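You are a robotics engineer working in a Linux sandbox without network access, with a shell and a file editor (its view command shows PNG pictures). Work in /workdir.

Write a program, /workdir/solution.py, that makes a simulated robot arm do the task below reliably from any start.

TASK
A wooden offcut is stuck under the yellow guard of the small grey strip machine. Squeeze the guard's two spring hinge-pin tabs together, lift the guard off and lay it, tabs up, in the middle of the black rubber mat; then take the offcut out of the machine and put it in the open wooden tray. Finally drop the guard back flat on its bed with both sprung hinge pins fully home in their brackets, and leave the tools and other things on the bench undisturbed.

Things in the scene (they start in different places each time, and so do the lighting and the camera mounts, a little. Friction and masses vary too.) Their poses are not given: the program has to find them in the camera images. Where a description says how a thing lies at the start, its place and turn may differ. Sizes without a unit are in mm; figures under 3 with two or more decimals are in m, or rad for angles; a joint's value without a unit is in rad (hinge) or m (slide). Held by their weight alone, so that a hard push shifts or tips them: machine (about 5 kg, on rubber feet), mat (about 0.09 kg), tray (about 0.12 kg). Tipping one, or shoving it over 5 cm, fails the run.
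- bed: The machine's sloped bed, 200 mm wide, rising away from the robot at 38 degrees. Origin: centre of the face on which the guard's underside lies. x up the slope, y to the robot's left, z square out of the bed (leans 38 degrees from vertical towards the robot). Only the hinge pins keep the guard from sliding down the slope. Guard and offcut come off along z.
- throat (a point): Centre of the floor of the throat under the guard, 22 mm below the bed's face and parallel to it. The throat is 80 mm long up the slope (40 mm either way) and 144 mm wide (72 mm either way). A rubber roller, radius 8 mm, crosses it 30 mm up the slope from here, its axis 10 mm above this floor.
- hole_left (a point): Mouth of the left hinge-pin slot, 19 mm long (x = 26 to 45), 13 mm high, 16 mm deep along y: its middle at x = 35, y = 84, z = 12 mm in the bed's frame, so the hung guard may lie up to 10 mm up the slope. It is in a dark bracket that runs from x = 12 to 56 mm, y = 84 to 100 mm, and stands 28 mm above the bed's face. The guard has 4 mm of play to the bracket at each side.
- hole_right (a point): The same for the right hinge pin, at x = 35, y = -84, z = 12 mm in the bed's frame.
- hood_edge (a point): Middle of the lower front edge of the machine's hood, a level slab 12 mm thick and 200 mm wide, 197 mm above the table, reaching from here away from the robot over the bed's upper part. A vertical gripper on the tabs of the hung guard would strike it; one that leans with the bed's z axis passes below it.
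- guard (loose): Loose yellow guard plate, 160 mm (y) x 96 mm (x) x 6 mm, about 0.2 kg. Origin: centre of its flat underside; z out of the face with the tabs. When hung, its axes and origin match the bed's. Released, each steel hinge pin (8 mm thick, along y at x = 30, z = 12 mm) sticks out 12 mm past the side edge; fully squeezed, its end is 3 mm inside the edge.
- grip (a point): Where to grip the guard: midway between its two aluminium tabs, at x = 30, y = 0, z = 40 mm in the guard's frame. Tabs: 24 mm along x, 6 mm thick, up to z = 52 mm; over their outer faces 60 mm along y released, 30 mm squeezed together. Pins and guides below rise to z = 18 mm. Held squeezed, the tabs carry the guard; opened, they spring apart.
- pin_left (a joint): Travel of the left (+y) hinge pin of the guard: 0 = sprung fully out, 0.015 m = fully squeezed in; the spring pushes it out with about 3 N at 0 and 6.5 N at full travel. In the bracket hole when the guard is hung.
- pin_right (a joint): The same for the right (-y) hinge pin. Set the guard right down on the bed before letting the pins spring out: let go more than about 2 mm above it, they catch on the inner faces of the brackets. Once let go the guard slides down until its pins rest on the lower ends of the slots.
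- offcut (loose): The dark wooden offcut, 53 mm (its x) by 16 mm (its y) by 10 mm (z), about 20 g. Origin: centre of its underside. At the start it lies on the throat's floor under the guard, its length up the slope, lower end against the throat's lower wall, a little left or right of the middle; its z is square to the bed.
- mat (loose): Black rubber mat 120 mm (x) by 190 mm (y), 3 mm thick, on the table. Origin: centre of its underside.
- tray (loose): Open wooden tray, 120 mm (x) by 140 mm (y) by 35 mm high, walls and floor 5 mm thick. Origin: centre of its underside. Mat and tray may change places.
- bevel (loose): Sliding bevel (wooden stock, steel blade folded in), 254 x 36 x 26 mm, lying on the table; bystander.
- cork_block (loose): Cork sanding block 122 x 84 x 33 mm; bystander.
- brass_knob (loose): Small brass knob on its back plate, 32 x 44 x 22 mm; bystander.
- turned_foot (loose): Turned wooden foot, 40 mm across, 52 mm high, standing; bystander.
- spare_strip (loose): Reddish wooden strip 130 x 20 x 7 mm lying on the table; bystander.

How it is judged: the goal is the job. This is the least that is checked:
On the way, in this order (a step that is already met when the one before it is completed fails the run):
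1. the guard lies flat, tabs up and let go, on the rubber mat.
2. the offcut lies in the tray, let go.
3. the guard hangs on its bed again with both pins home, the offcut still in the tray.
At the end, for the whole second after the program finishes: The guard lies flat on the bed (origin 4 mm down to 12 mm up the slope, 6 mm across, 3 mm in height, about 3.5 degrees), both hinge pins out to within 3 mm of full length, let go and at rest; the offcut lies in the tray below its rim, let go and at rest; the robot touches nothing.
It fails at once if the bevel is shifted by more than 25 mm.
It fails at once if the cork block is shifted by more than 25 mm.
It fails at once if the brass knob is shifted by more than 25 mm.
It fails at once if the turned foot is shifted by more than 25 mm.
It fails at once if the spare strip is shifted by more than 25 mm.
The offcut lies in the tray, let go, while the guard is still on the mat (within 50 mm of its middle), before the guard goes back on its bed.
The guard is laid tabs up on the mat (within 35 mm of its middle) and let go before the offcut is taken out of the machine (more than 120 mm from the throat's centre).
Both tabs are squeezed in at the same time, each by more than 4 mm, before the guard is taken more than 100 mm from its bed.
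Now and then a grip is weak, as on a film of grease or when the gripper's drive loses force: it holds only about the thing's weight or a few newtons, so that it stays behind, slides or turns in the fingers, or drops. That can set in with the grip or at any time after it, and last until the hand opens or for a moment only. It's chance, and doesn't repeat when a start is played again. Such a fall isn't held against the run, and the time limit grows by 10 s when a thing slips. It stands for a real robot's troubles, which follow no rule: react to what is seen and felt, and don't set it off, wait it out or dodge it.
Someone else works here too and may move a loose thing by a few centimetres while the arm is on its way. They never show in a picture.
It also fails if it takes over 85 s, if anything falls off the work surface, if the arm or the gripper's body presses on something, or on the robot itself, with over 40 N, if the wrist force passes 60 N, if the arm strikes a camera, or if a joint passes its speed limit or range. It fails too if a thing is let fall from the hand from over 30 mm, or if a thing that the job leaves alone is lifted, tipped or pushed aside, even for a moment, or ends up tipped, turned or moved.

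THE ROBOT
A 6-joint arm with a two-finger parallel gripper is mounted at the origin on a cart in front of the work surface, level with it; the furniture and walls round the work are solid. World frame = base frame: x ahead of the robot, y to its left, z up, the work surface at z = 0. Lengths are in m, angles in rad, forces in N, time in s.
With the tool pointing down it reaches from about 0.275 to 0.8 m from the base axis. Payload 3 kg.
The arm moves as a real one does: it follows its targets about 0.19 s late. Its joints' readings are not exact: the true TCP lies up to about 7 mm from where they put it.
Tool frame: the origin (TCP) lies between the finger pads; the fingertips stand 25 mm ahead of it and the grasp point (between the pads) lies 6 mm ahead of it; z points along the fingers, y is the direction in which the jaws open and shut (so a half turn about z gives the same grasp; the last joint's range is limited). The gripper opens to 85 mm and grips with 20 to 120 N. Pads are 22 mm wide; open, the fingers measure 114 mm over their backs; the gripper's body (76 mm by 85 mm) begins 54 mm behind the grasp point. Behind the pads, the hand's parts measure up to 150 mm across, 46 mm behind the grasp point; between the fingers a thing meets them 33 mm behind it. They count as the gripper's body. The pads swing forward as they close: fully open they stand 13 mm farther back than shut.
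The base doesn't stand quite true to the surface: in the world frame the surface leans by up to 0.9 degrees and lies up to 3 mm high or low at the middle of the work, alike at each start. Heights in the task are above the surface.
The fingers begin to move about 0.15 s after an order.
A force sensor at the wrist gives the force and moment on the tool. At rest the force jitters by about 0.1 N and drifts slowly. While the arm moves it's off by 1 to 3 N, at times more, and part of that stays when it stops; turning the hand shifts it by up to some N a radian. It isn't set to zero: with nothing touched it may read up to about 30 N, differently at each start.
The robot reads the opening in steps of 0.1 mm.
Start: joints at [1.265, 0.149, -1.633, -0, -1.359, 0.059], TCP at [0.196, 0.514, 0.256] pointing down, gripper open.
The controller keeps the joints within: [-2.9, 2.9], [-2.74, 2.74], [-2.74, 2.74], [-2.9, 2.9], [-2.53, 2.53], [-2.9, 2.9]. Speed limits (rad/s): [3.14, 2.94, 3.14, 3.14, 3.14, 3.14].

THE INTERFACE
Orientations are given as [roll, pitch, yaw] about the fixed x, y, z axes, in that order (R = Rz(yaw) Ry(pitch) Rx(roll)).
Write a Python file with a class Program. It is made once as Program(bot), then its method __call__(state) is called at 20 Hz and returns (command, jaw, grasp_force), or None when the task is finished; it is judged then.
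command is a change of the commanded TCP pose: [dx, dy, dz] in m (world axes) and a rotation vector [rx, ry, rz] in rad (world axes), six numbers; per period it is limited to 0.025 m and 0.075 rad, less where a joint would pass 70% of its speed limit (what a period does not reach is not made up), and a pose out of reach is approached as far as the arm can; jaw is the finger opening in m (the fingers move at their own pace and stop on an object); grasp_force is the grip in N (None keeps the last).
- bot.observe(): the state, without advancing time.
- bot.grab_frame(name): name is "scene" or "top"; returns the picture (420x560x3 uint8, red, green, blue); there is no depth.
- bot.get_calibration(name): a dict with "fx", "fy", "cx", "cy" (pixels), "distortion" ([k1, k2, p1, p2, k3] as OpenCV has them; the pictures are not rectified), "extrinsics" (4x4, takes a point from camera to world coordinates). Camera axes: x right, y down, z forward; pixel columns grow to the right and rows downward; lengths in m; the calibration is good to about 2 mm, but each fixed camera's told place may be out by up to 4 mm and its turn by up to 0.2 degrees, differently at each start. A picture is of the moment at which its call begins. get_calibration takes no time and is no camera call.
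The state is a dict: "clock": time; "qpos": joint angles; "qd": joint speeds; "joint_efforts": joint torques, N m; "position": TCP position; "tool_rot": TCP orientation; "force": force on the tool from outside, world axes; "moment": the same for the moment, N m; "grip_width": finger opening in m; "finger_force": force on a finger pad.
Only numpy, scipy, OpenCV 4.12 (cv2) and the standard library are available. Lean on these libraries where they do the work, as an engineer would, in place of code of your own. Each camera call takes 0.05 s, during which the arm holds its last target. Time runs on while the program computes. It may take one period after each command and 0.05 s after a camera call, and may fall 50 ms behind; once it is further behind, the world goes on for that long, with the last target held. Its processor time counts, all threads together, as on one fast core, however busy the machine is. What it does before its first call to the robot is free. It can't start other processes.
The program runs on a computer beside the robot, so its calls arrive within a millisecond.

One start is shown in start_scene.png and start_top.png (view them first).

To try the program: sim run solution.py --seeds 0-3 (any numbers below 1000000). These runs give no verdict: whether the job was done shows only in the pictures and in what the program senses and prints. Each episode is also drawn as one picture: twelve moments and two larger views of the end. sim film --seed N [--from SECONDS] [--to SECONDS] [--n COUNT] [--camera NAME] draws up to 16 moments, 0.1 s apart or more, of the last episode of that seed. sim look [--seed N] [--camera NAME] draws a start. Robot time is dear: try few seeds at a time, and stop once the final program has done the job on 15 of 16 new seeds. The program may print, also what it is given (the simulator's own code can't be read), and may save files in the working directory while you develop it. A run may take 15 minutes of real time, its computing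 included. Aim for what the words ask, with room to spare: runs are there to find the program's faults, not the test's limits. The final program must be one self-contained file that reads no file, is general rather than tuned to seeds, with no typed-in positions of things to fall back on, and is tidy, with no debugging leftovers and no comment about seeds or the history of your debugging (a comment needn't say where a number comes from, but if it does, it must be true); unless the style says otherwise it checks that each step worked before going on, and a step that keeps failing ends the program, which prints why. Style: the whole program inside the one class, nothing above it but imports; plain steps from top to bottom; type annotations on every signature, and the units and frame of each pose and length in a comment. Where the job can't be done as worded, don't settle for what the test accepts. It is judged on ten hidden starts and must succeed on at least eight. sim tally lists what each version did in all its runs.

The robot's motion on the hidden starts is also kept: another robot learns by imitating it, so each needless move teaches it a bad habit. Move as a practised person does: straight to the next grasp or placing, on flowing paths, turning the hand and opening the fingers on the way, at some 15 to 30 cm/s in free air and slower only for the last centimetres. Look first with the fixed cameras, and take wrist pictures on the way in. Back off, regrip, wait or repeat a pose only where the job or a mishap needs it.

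View /workdir/start_scene.png

View /workdir/start_top.png

```bash
cd /workdir; ls -la; sim --help; sim run --help; sim look --help; sim film --help; nproc; python3 -c "import cv2,scipy,numpy;print(cv2.__version__,scipy.__version__,numpy.__version__)"; python3 -c "import matplotlib"
```

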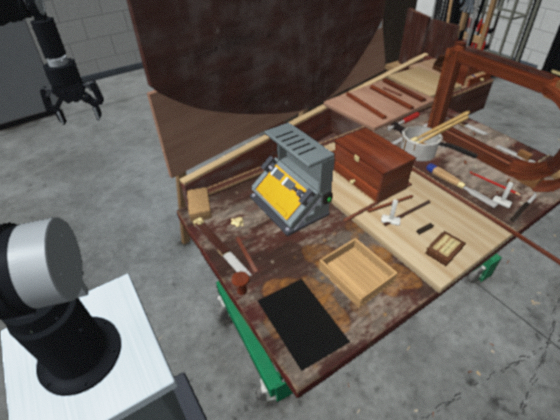

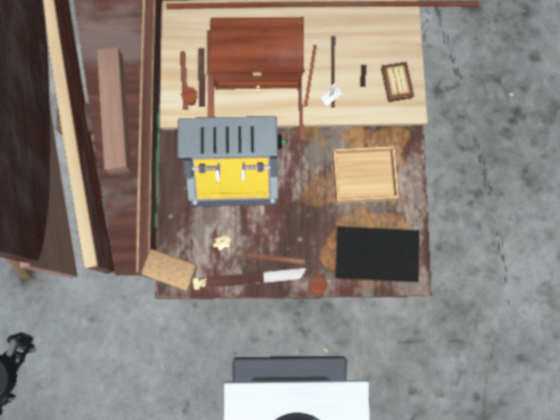

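```text
total 704
drwxr-xr-x  3 agent agent   4096 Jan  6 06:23 .
drwxr-xr-x 23 root  root    4096 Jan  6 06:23 ..
drwxr-xr-x  2 agent agent   4096 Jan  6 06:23 pics
-rw-r--r--  1 agent agent 395883 Jan  1  1970 start_scene.png
-rw-r--r--  1 agent agent 307612 Jan  1  1970 start_top.png
usage: sim [-h] {run,look,film,tally} ...

positional arguments:
  {run,look,film,tally}

options:
  -h, --help            show this help message and exit
usage: sim run [-h] [--seeds SEEDS] [--film] program

positional arguments:
  program

options:
  -h, --help     show this help message and exit
  --seeds SEEDS
  --film
usage: sim look [-h] [--seed SEED] [--camera CAMERA]

options:
  -h, --help       show this help message and exit
  --seed SEED
  --camera CAMERA
usage: sim film [-h] [--seed SEED] [--from START] [--to STOP] [--n N]
                [--camera CAMERA]

options:
  -h, --help       show this help message and exit
  --seed SEED
  --from START
  --to STOP
  --n N
  --camera CAMERA
4
4.12.0 1.16.1 2.3.5
Traceback (most recent call last):
  File "<string>", line 1, in <module>
    import matplotlib
ModuleNotFoundError: No module named 'matplotlib'
```

```bash
cd /workdir; mkdir -p data; cat > cap.py <<'E'
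import numpy as np, pickle, os, time
class Program:
    def __init__(s, bot):
        s.bot=bot
    def __call__(s, st):
        d={'state':st}
        for n in ('scene','top'):
            d[n]=[s.bot.grab_frame(n) for _ in range(3)]; d[n+'_cal']=s.bot.get_calibration(n)
        k=len(os.listdir('/workdir/data'))
        pickle.dump(d,open(f'/workdir/data/{k:03d}.pkl','wb'))
        if k==0: print(st,d['scene_cal'],d['top_cal'])
        return None
E
time sim run cap.py --seeds 0-0; ls data pics
```

```text
seed 0: ran (1.6 s)
  peaks (forces smoothed over 0.04 s; joint_speed as a share of its limit): {'wrist_N': 0.02, 'joint_speed': 0.0}
  printed:
    {'clock': 0.0, 'qpos': array([ 1.26489005e+00,  1.49592912e-01, -1.63351916e+00,  8.49130086e-05,
           -1.35950575e+00,  5.88620011e-02]), 'qd': array([ 1.21359078e-03, -5.34367776e-04, -2.97314014e-03, -1.12175361e-03,
           -1.47359052e-03, -9.23382276e-05]), 'joint_efforts': array([-1.15690420e-01, -3.42559234e+01,  2.54836573e+01, -6.90596681e-01,
            3.51850310e-02,  1.65369018e-03]), 'position': array([0.19612034, 0.51361732, 0.25576925]), 'tool_rot': array([-3.14157010e+00,  1.02827537e-03,  1.20601021e+00]), 'force': array([ 2.65649196,  4.85934233, -8.12367784]), 'moment': array([ 0.11461728, -0.15376544, -0.05389316]), 'finger_force': 0.0, 'grip_width': 0.085377} {'fx': 362.81753306488315, 'fy': 362.81753306488315, 'cx': 281.6317928538, 'cy': 205.18926836778107, 'distortion': array([-0.06255043,  0.        ,  0.        ,  0.        ,  0.        ]), 'extrinsics': array([[ 0.85797309, -0.35497607,  0.37131411,  0.17603635],
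           [-0.5130581 , -0.55617366,  0.65379067, -0.5280537 ],
           [-0.02556492, -0.75144051, -0.65930539,  0.68242996],
           [ 0.        ,  0.        ,  0.        ,  1.        ]])} {'fx': 646.2677879087705, 'fy': 646.2677879087705, 'cx': 282.6701559752735, 'cy': 209.13582242979402, 'distortion': array([-0.08619257,  0.        ,  0.        ,  0.        ,  0.        ]), 'extrinsics': array([[ 0.00404852, -0.98571455,  0.16837585,  0.29109068],
           [-0.99995875, -0.0053597 , -0.00733348,  0.05675255],
           [ 0.00813116, -0.16833921, -0.98569559,  1.42808351],
           [ 0.        ,  0.        ,  0.        ,  1.        ]])}
1 run
data:
000.pkl

pics:

real	0m10.921s
user	0m0.071s
sys	0m0.004s
```

```bash
cd /workdir; time sim run cap.py --seeds 1-11 | grep -v peaks; ls data pics; cat > v.py <<'E'
import pickle,cv2,numpy as np,glob
D=[pickle.load(open(f,'rb')) for f in sorted(glob.glob('data/*.pkl'))]
for n in('scene','top'):
    t=[d[n][0][...,::-1] for d in D]
    cv2.imwrite(f'all_{n}.png',np.vstack([np.hstack(t[i:i+3]) for i in range(0,12,3)]))
    print(np.std(D[0][n][0].astype(float)-D[0][n][1]))
    for d in D: print(d[n+'_cal']['extrinsics'][:3,3].round(3),d[n+'_cal']['fx'])
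E
python3 v.py
```

```text
seed 1: ran (1.6 s)
seed 2: ran (1.6 s)
seed 3: ran (1.6 s)
seed 4: ran (1.6 s)
seed 5: ran (1.6 s)
seed 6: ran (1.6 s)
seed 7: ran (1.6 s)
seed 8: ran (1.6 s)
seed 9: ran (1.6 s)
seed 10: ran (1.6 s)
seed 11: ran (1.6 s)
11 run
data:
000.pkl
001.pkl
002.pkl
003.pkl
004.pkl
005.pkl
006.pkl
007.pkl
008.pkl
009.pkl
010.pkl
011.pkl

pics:
2.8285647888971206
[ 0.176 -0.528  0.682] 362.81753306488315
[ 0.172 -0.53   0.693] 362.81753306488315
[ 0.191 -0.51   0.687] 362.81753306488315
[ 0.181 -0.519  0.697] 362.81753306488315
[ 0.187 -0.507  0.706] 362.81753306488315
[ 0.193 -0.501  0.709] 362.81753306488315
[ 0.18  -0.501  0.686] 362.81753306488315
[ 0.16  -0.512  0.705] 362.81753306488315
[ 0.163 -0.523  0.682] 362.81753306488315
[ 0.174 -0.497  0.683] 362.81753306488315
[ 0.164 -0.505  0.705] 362.81753306488315
[ 0.163 -0.509  0.682] 362.81753306488315
1.6898301006028498
[0.291 0.057 1.428] 646.2677879087705
[0.278 0.039 1.452] 646.2677879087705
[0.293 0.045 1.425] 646.2677879087705
[0.293 0.038 1.447] 646.2677879087705
[0.295 0.045 1.423] 646.2677879087705
[0.276 0.026 1.449] 646.2677879087705
[0.268 0.045 1.454] 646.2677879087705
[0.268 0.052 1.443] 646.2677879087705
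[0.295 0.057 1.42 ] 646.2677879087705
[0.263 0.039 1.451] 646.2677879087705
[0.271 0.043 1.422] 646.2677879087705
[0.282 0.042 1.455] 646.2677879087705

real	0m34.473s
user	0m0.066s
sys	0m0.013s
```

View /workdir/all_scene.png

View /workdir/all_top.png

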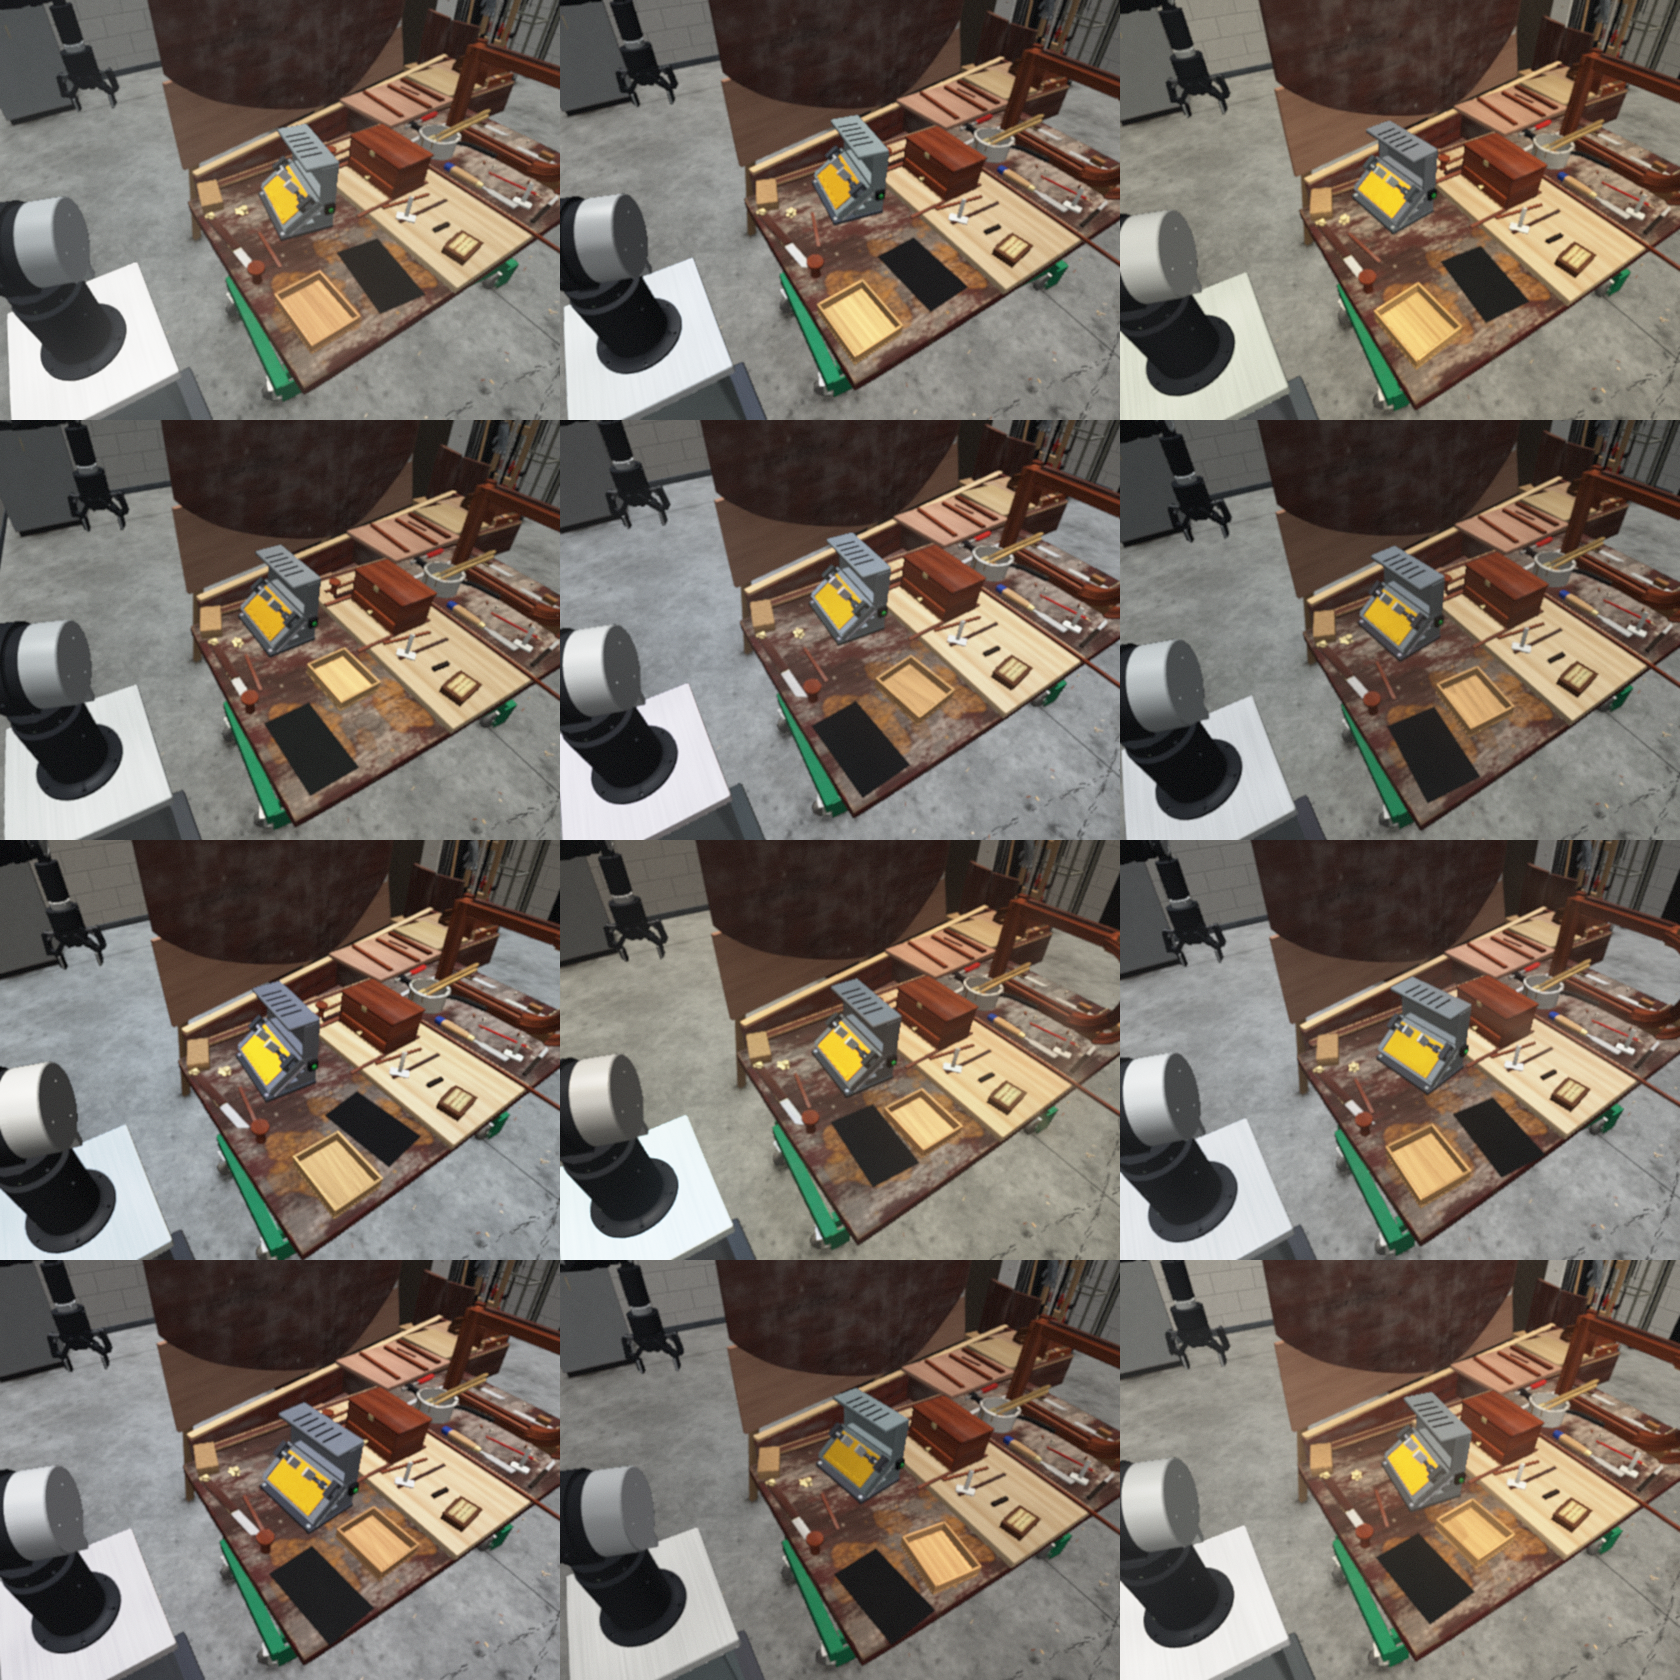

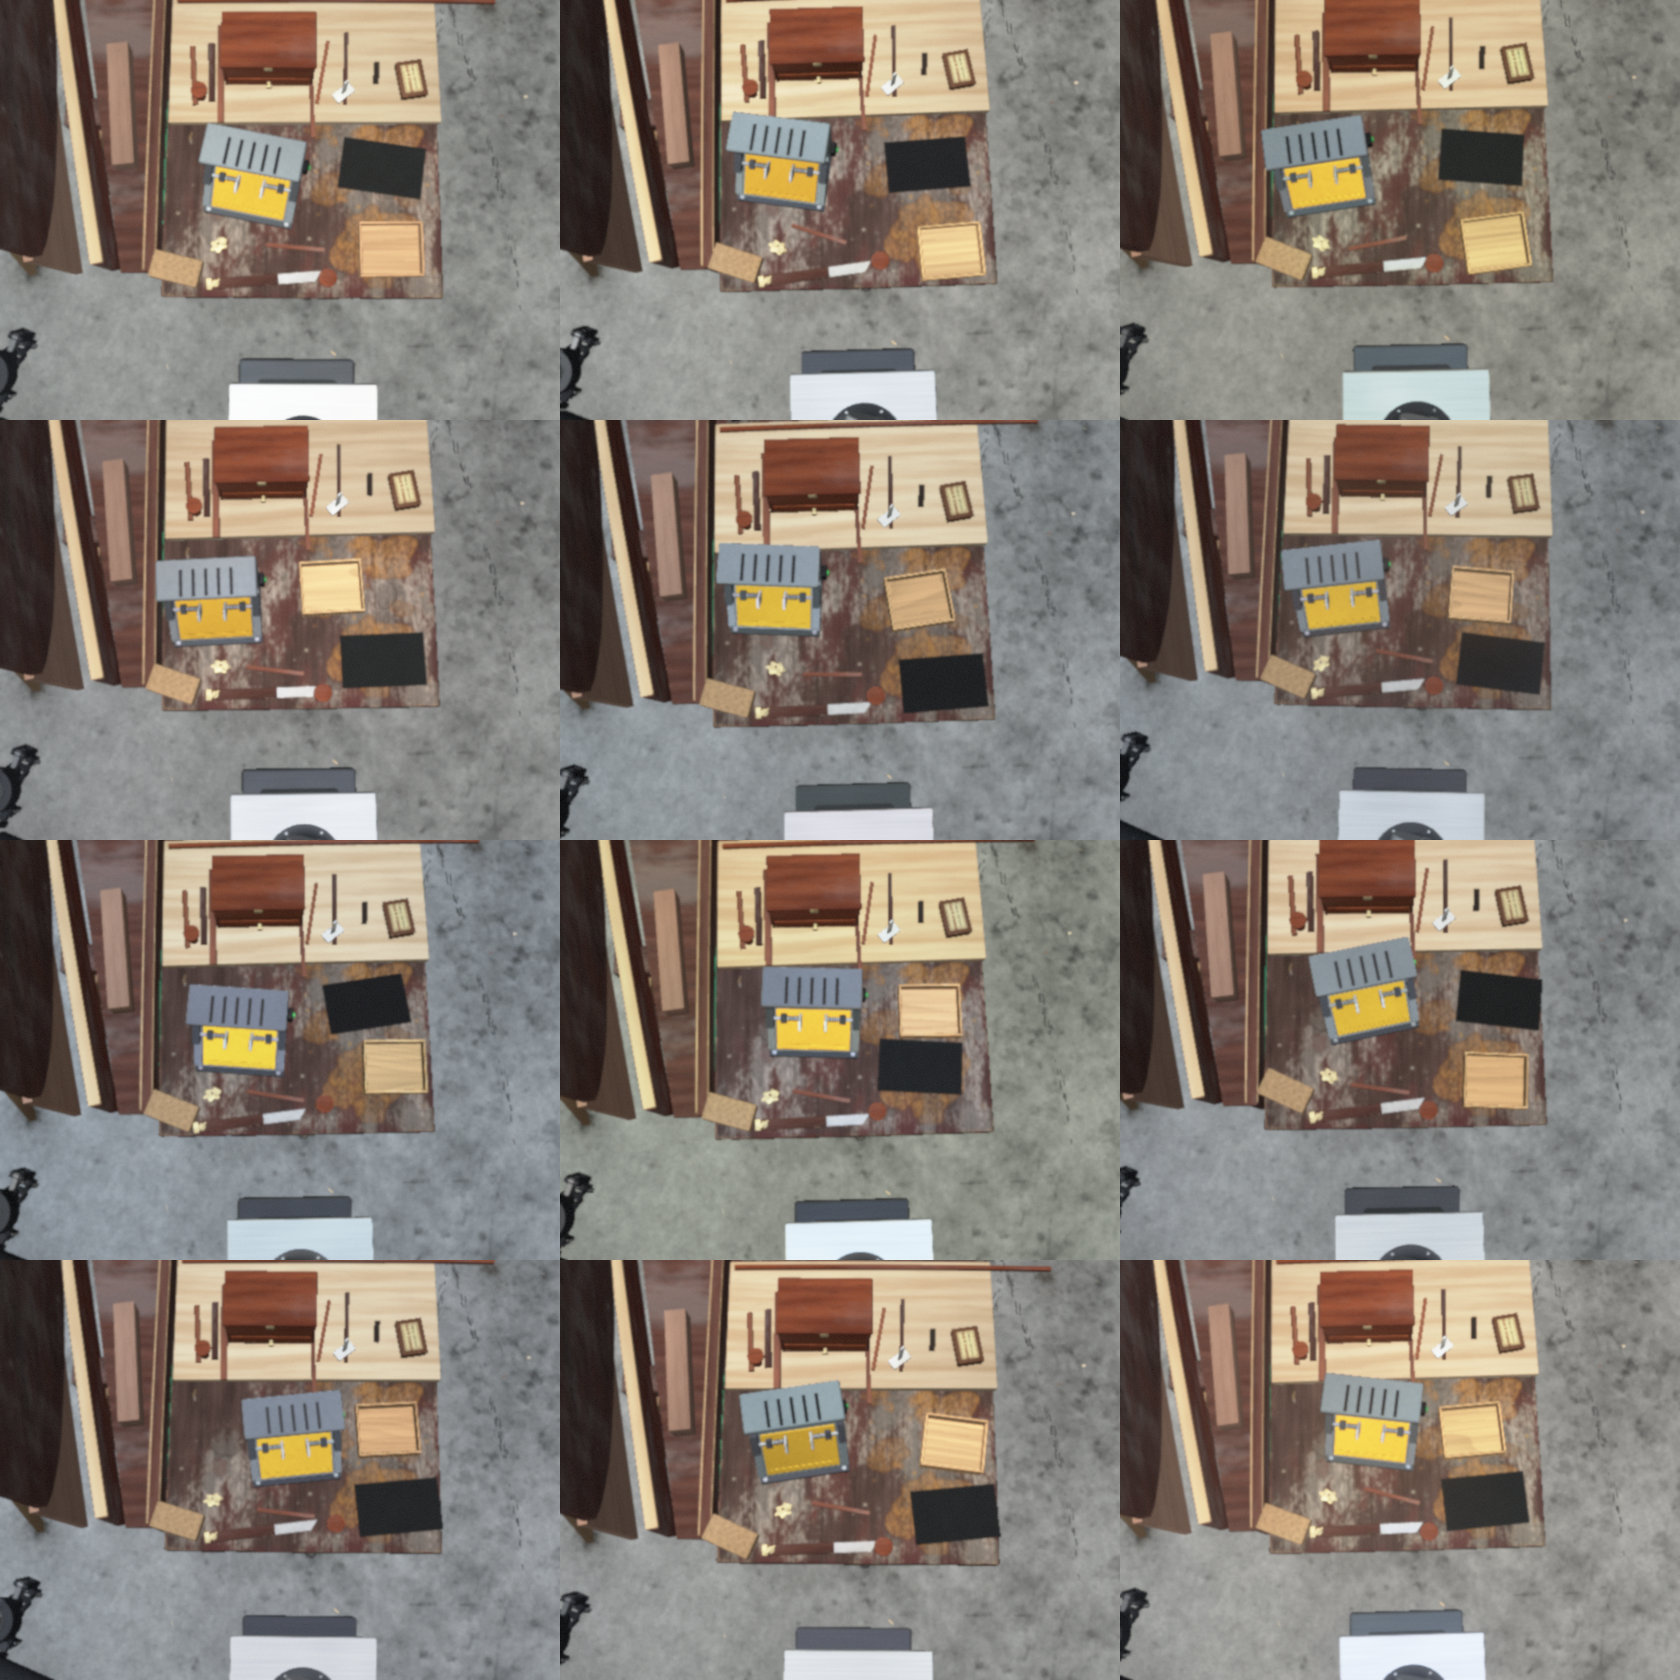

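```bash
cd /workdir; cat > v2.py <<'E'
import pickle,cv2,numpy as np,glob
D=[pickle.load(open(f,'rb')) for f in sorted(glob.glob('data/*.pkl'))]
rows=[]
for i in (0,8,10):
    r=[]
    for n in('scene','top'):
        im=np.mean(D[i][n],0).astype(np.uint8)
        h=cv2.cvtColor(im,cv2.COLOR_RGB2HSV)
        m=(h[...,0]>19)&(h[...,0]<32)&(h[...,1]>180)
        k,l,s,c=cv2.connectedComponentsWithStats(m.astype(np.uint8)); j=1+s[1:,4].argmax(); x,y=c[j].astype(int)
        r.append(cv2.resize(im[y-65:y+45,x-65:x+65,::-1],None,fx=6,fy=6,interpolation=cv2.INTER_CUBIC))
    rows.append(np.hstack(r))
cv2.imwrite('z.png',np.vstack(rows))
E
python3 v2.py; sim look --seed 0; sim look --seed 0 --camera foo; ls pics
```

View /workdir/z.png

```text
picture: /workdir/pics/look_1.png
look_1.png
Traceback (most recent call last):
  File "/workdir/v2.py", line 10, in <module>
    k,l,s,c=cv2.connectedComponentsWithStats(m.astype(np.uint8)); j=1+s[1:,4].argmax(); x,y=c[j].astype(int)
                                                                      ~~~~~~~~~~~~~~^^
ValueError: attempt to get argmax of an empty sequence
refused: cameras: scene, top
```

```text
The path /workdir/z.png does not exist. Please provide a valid path.
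```

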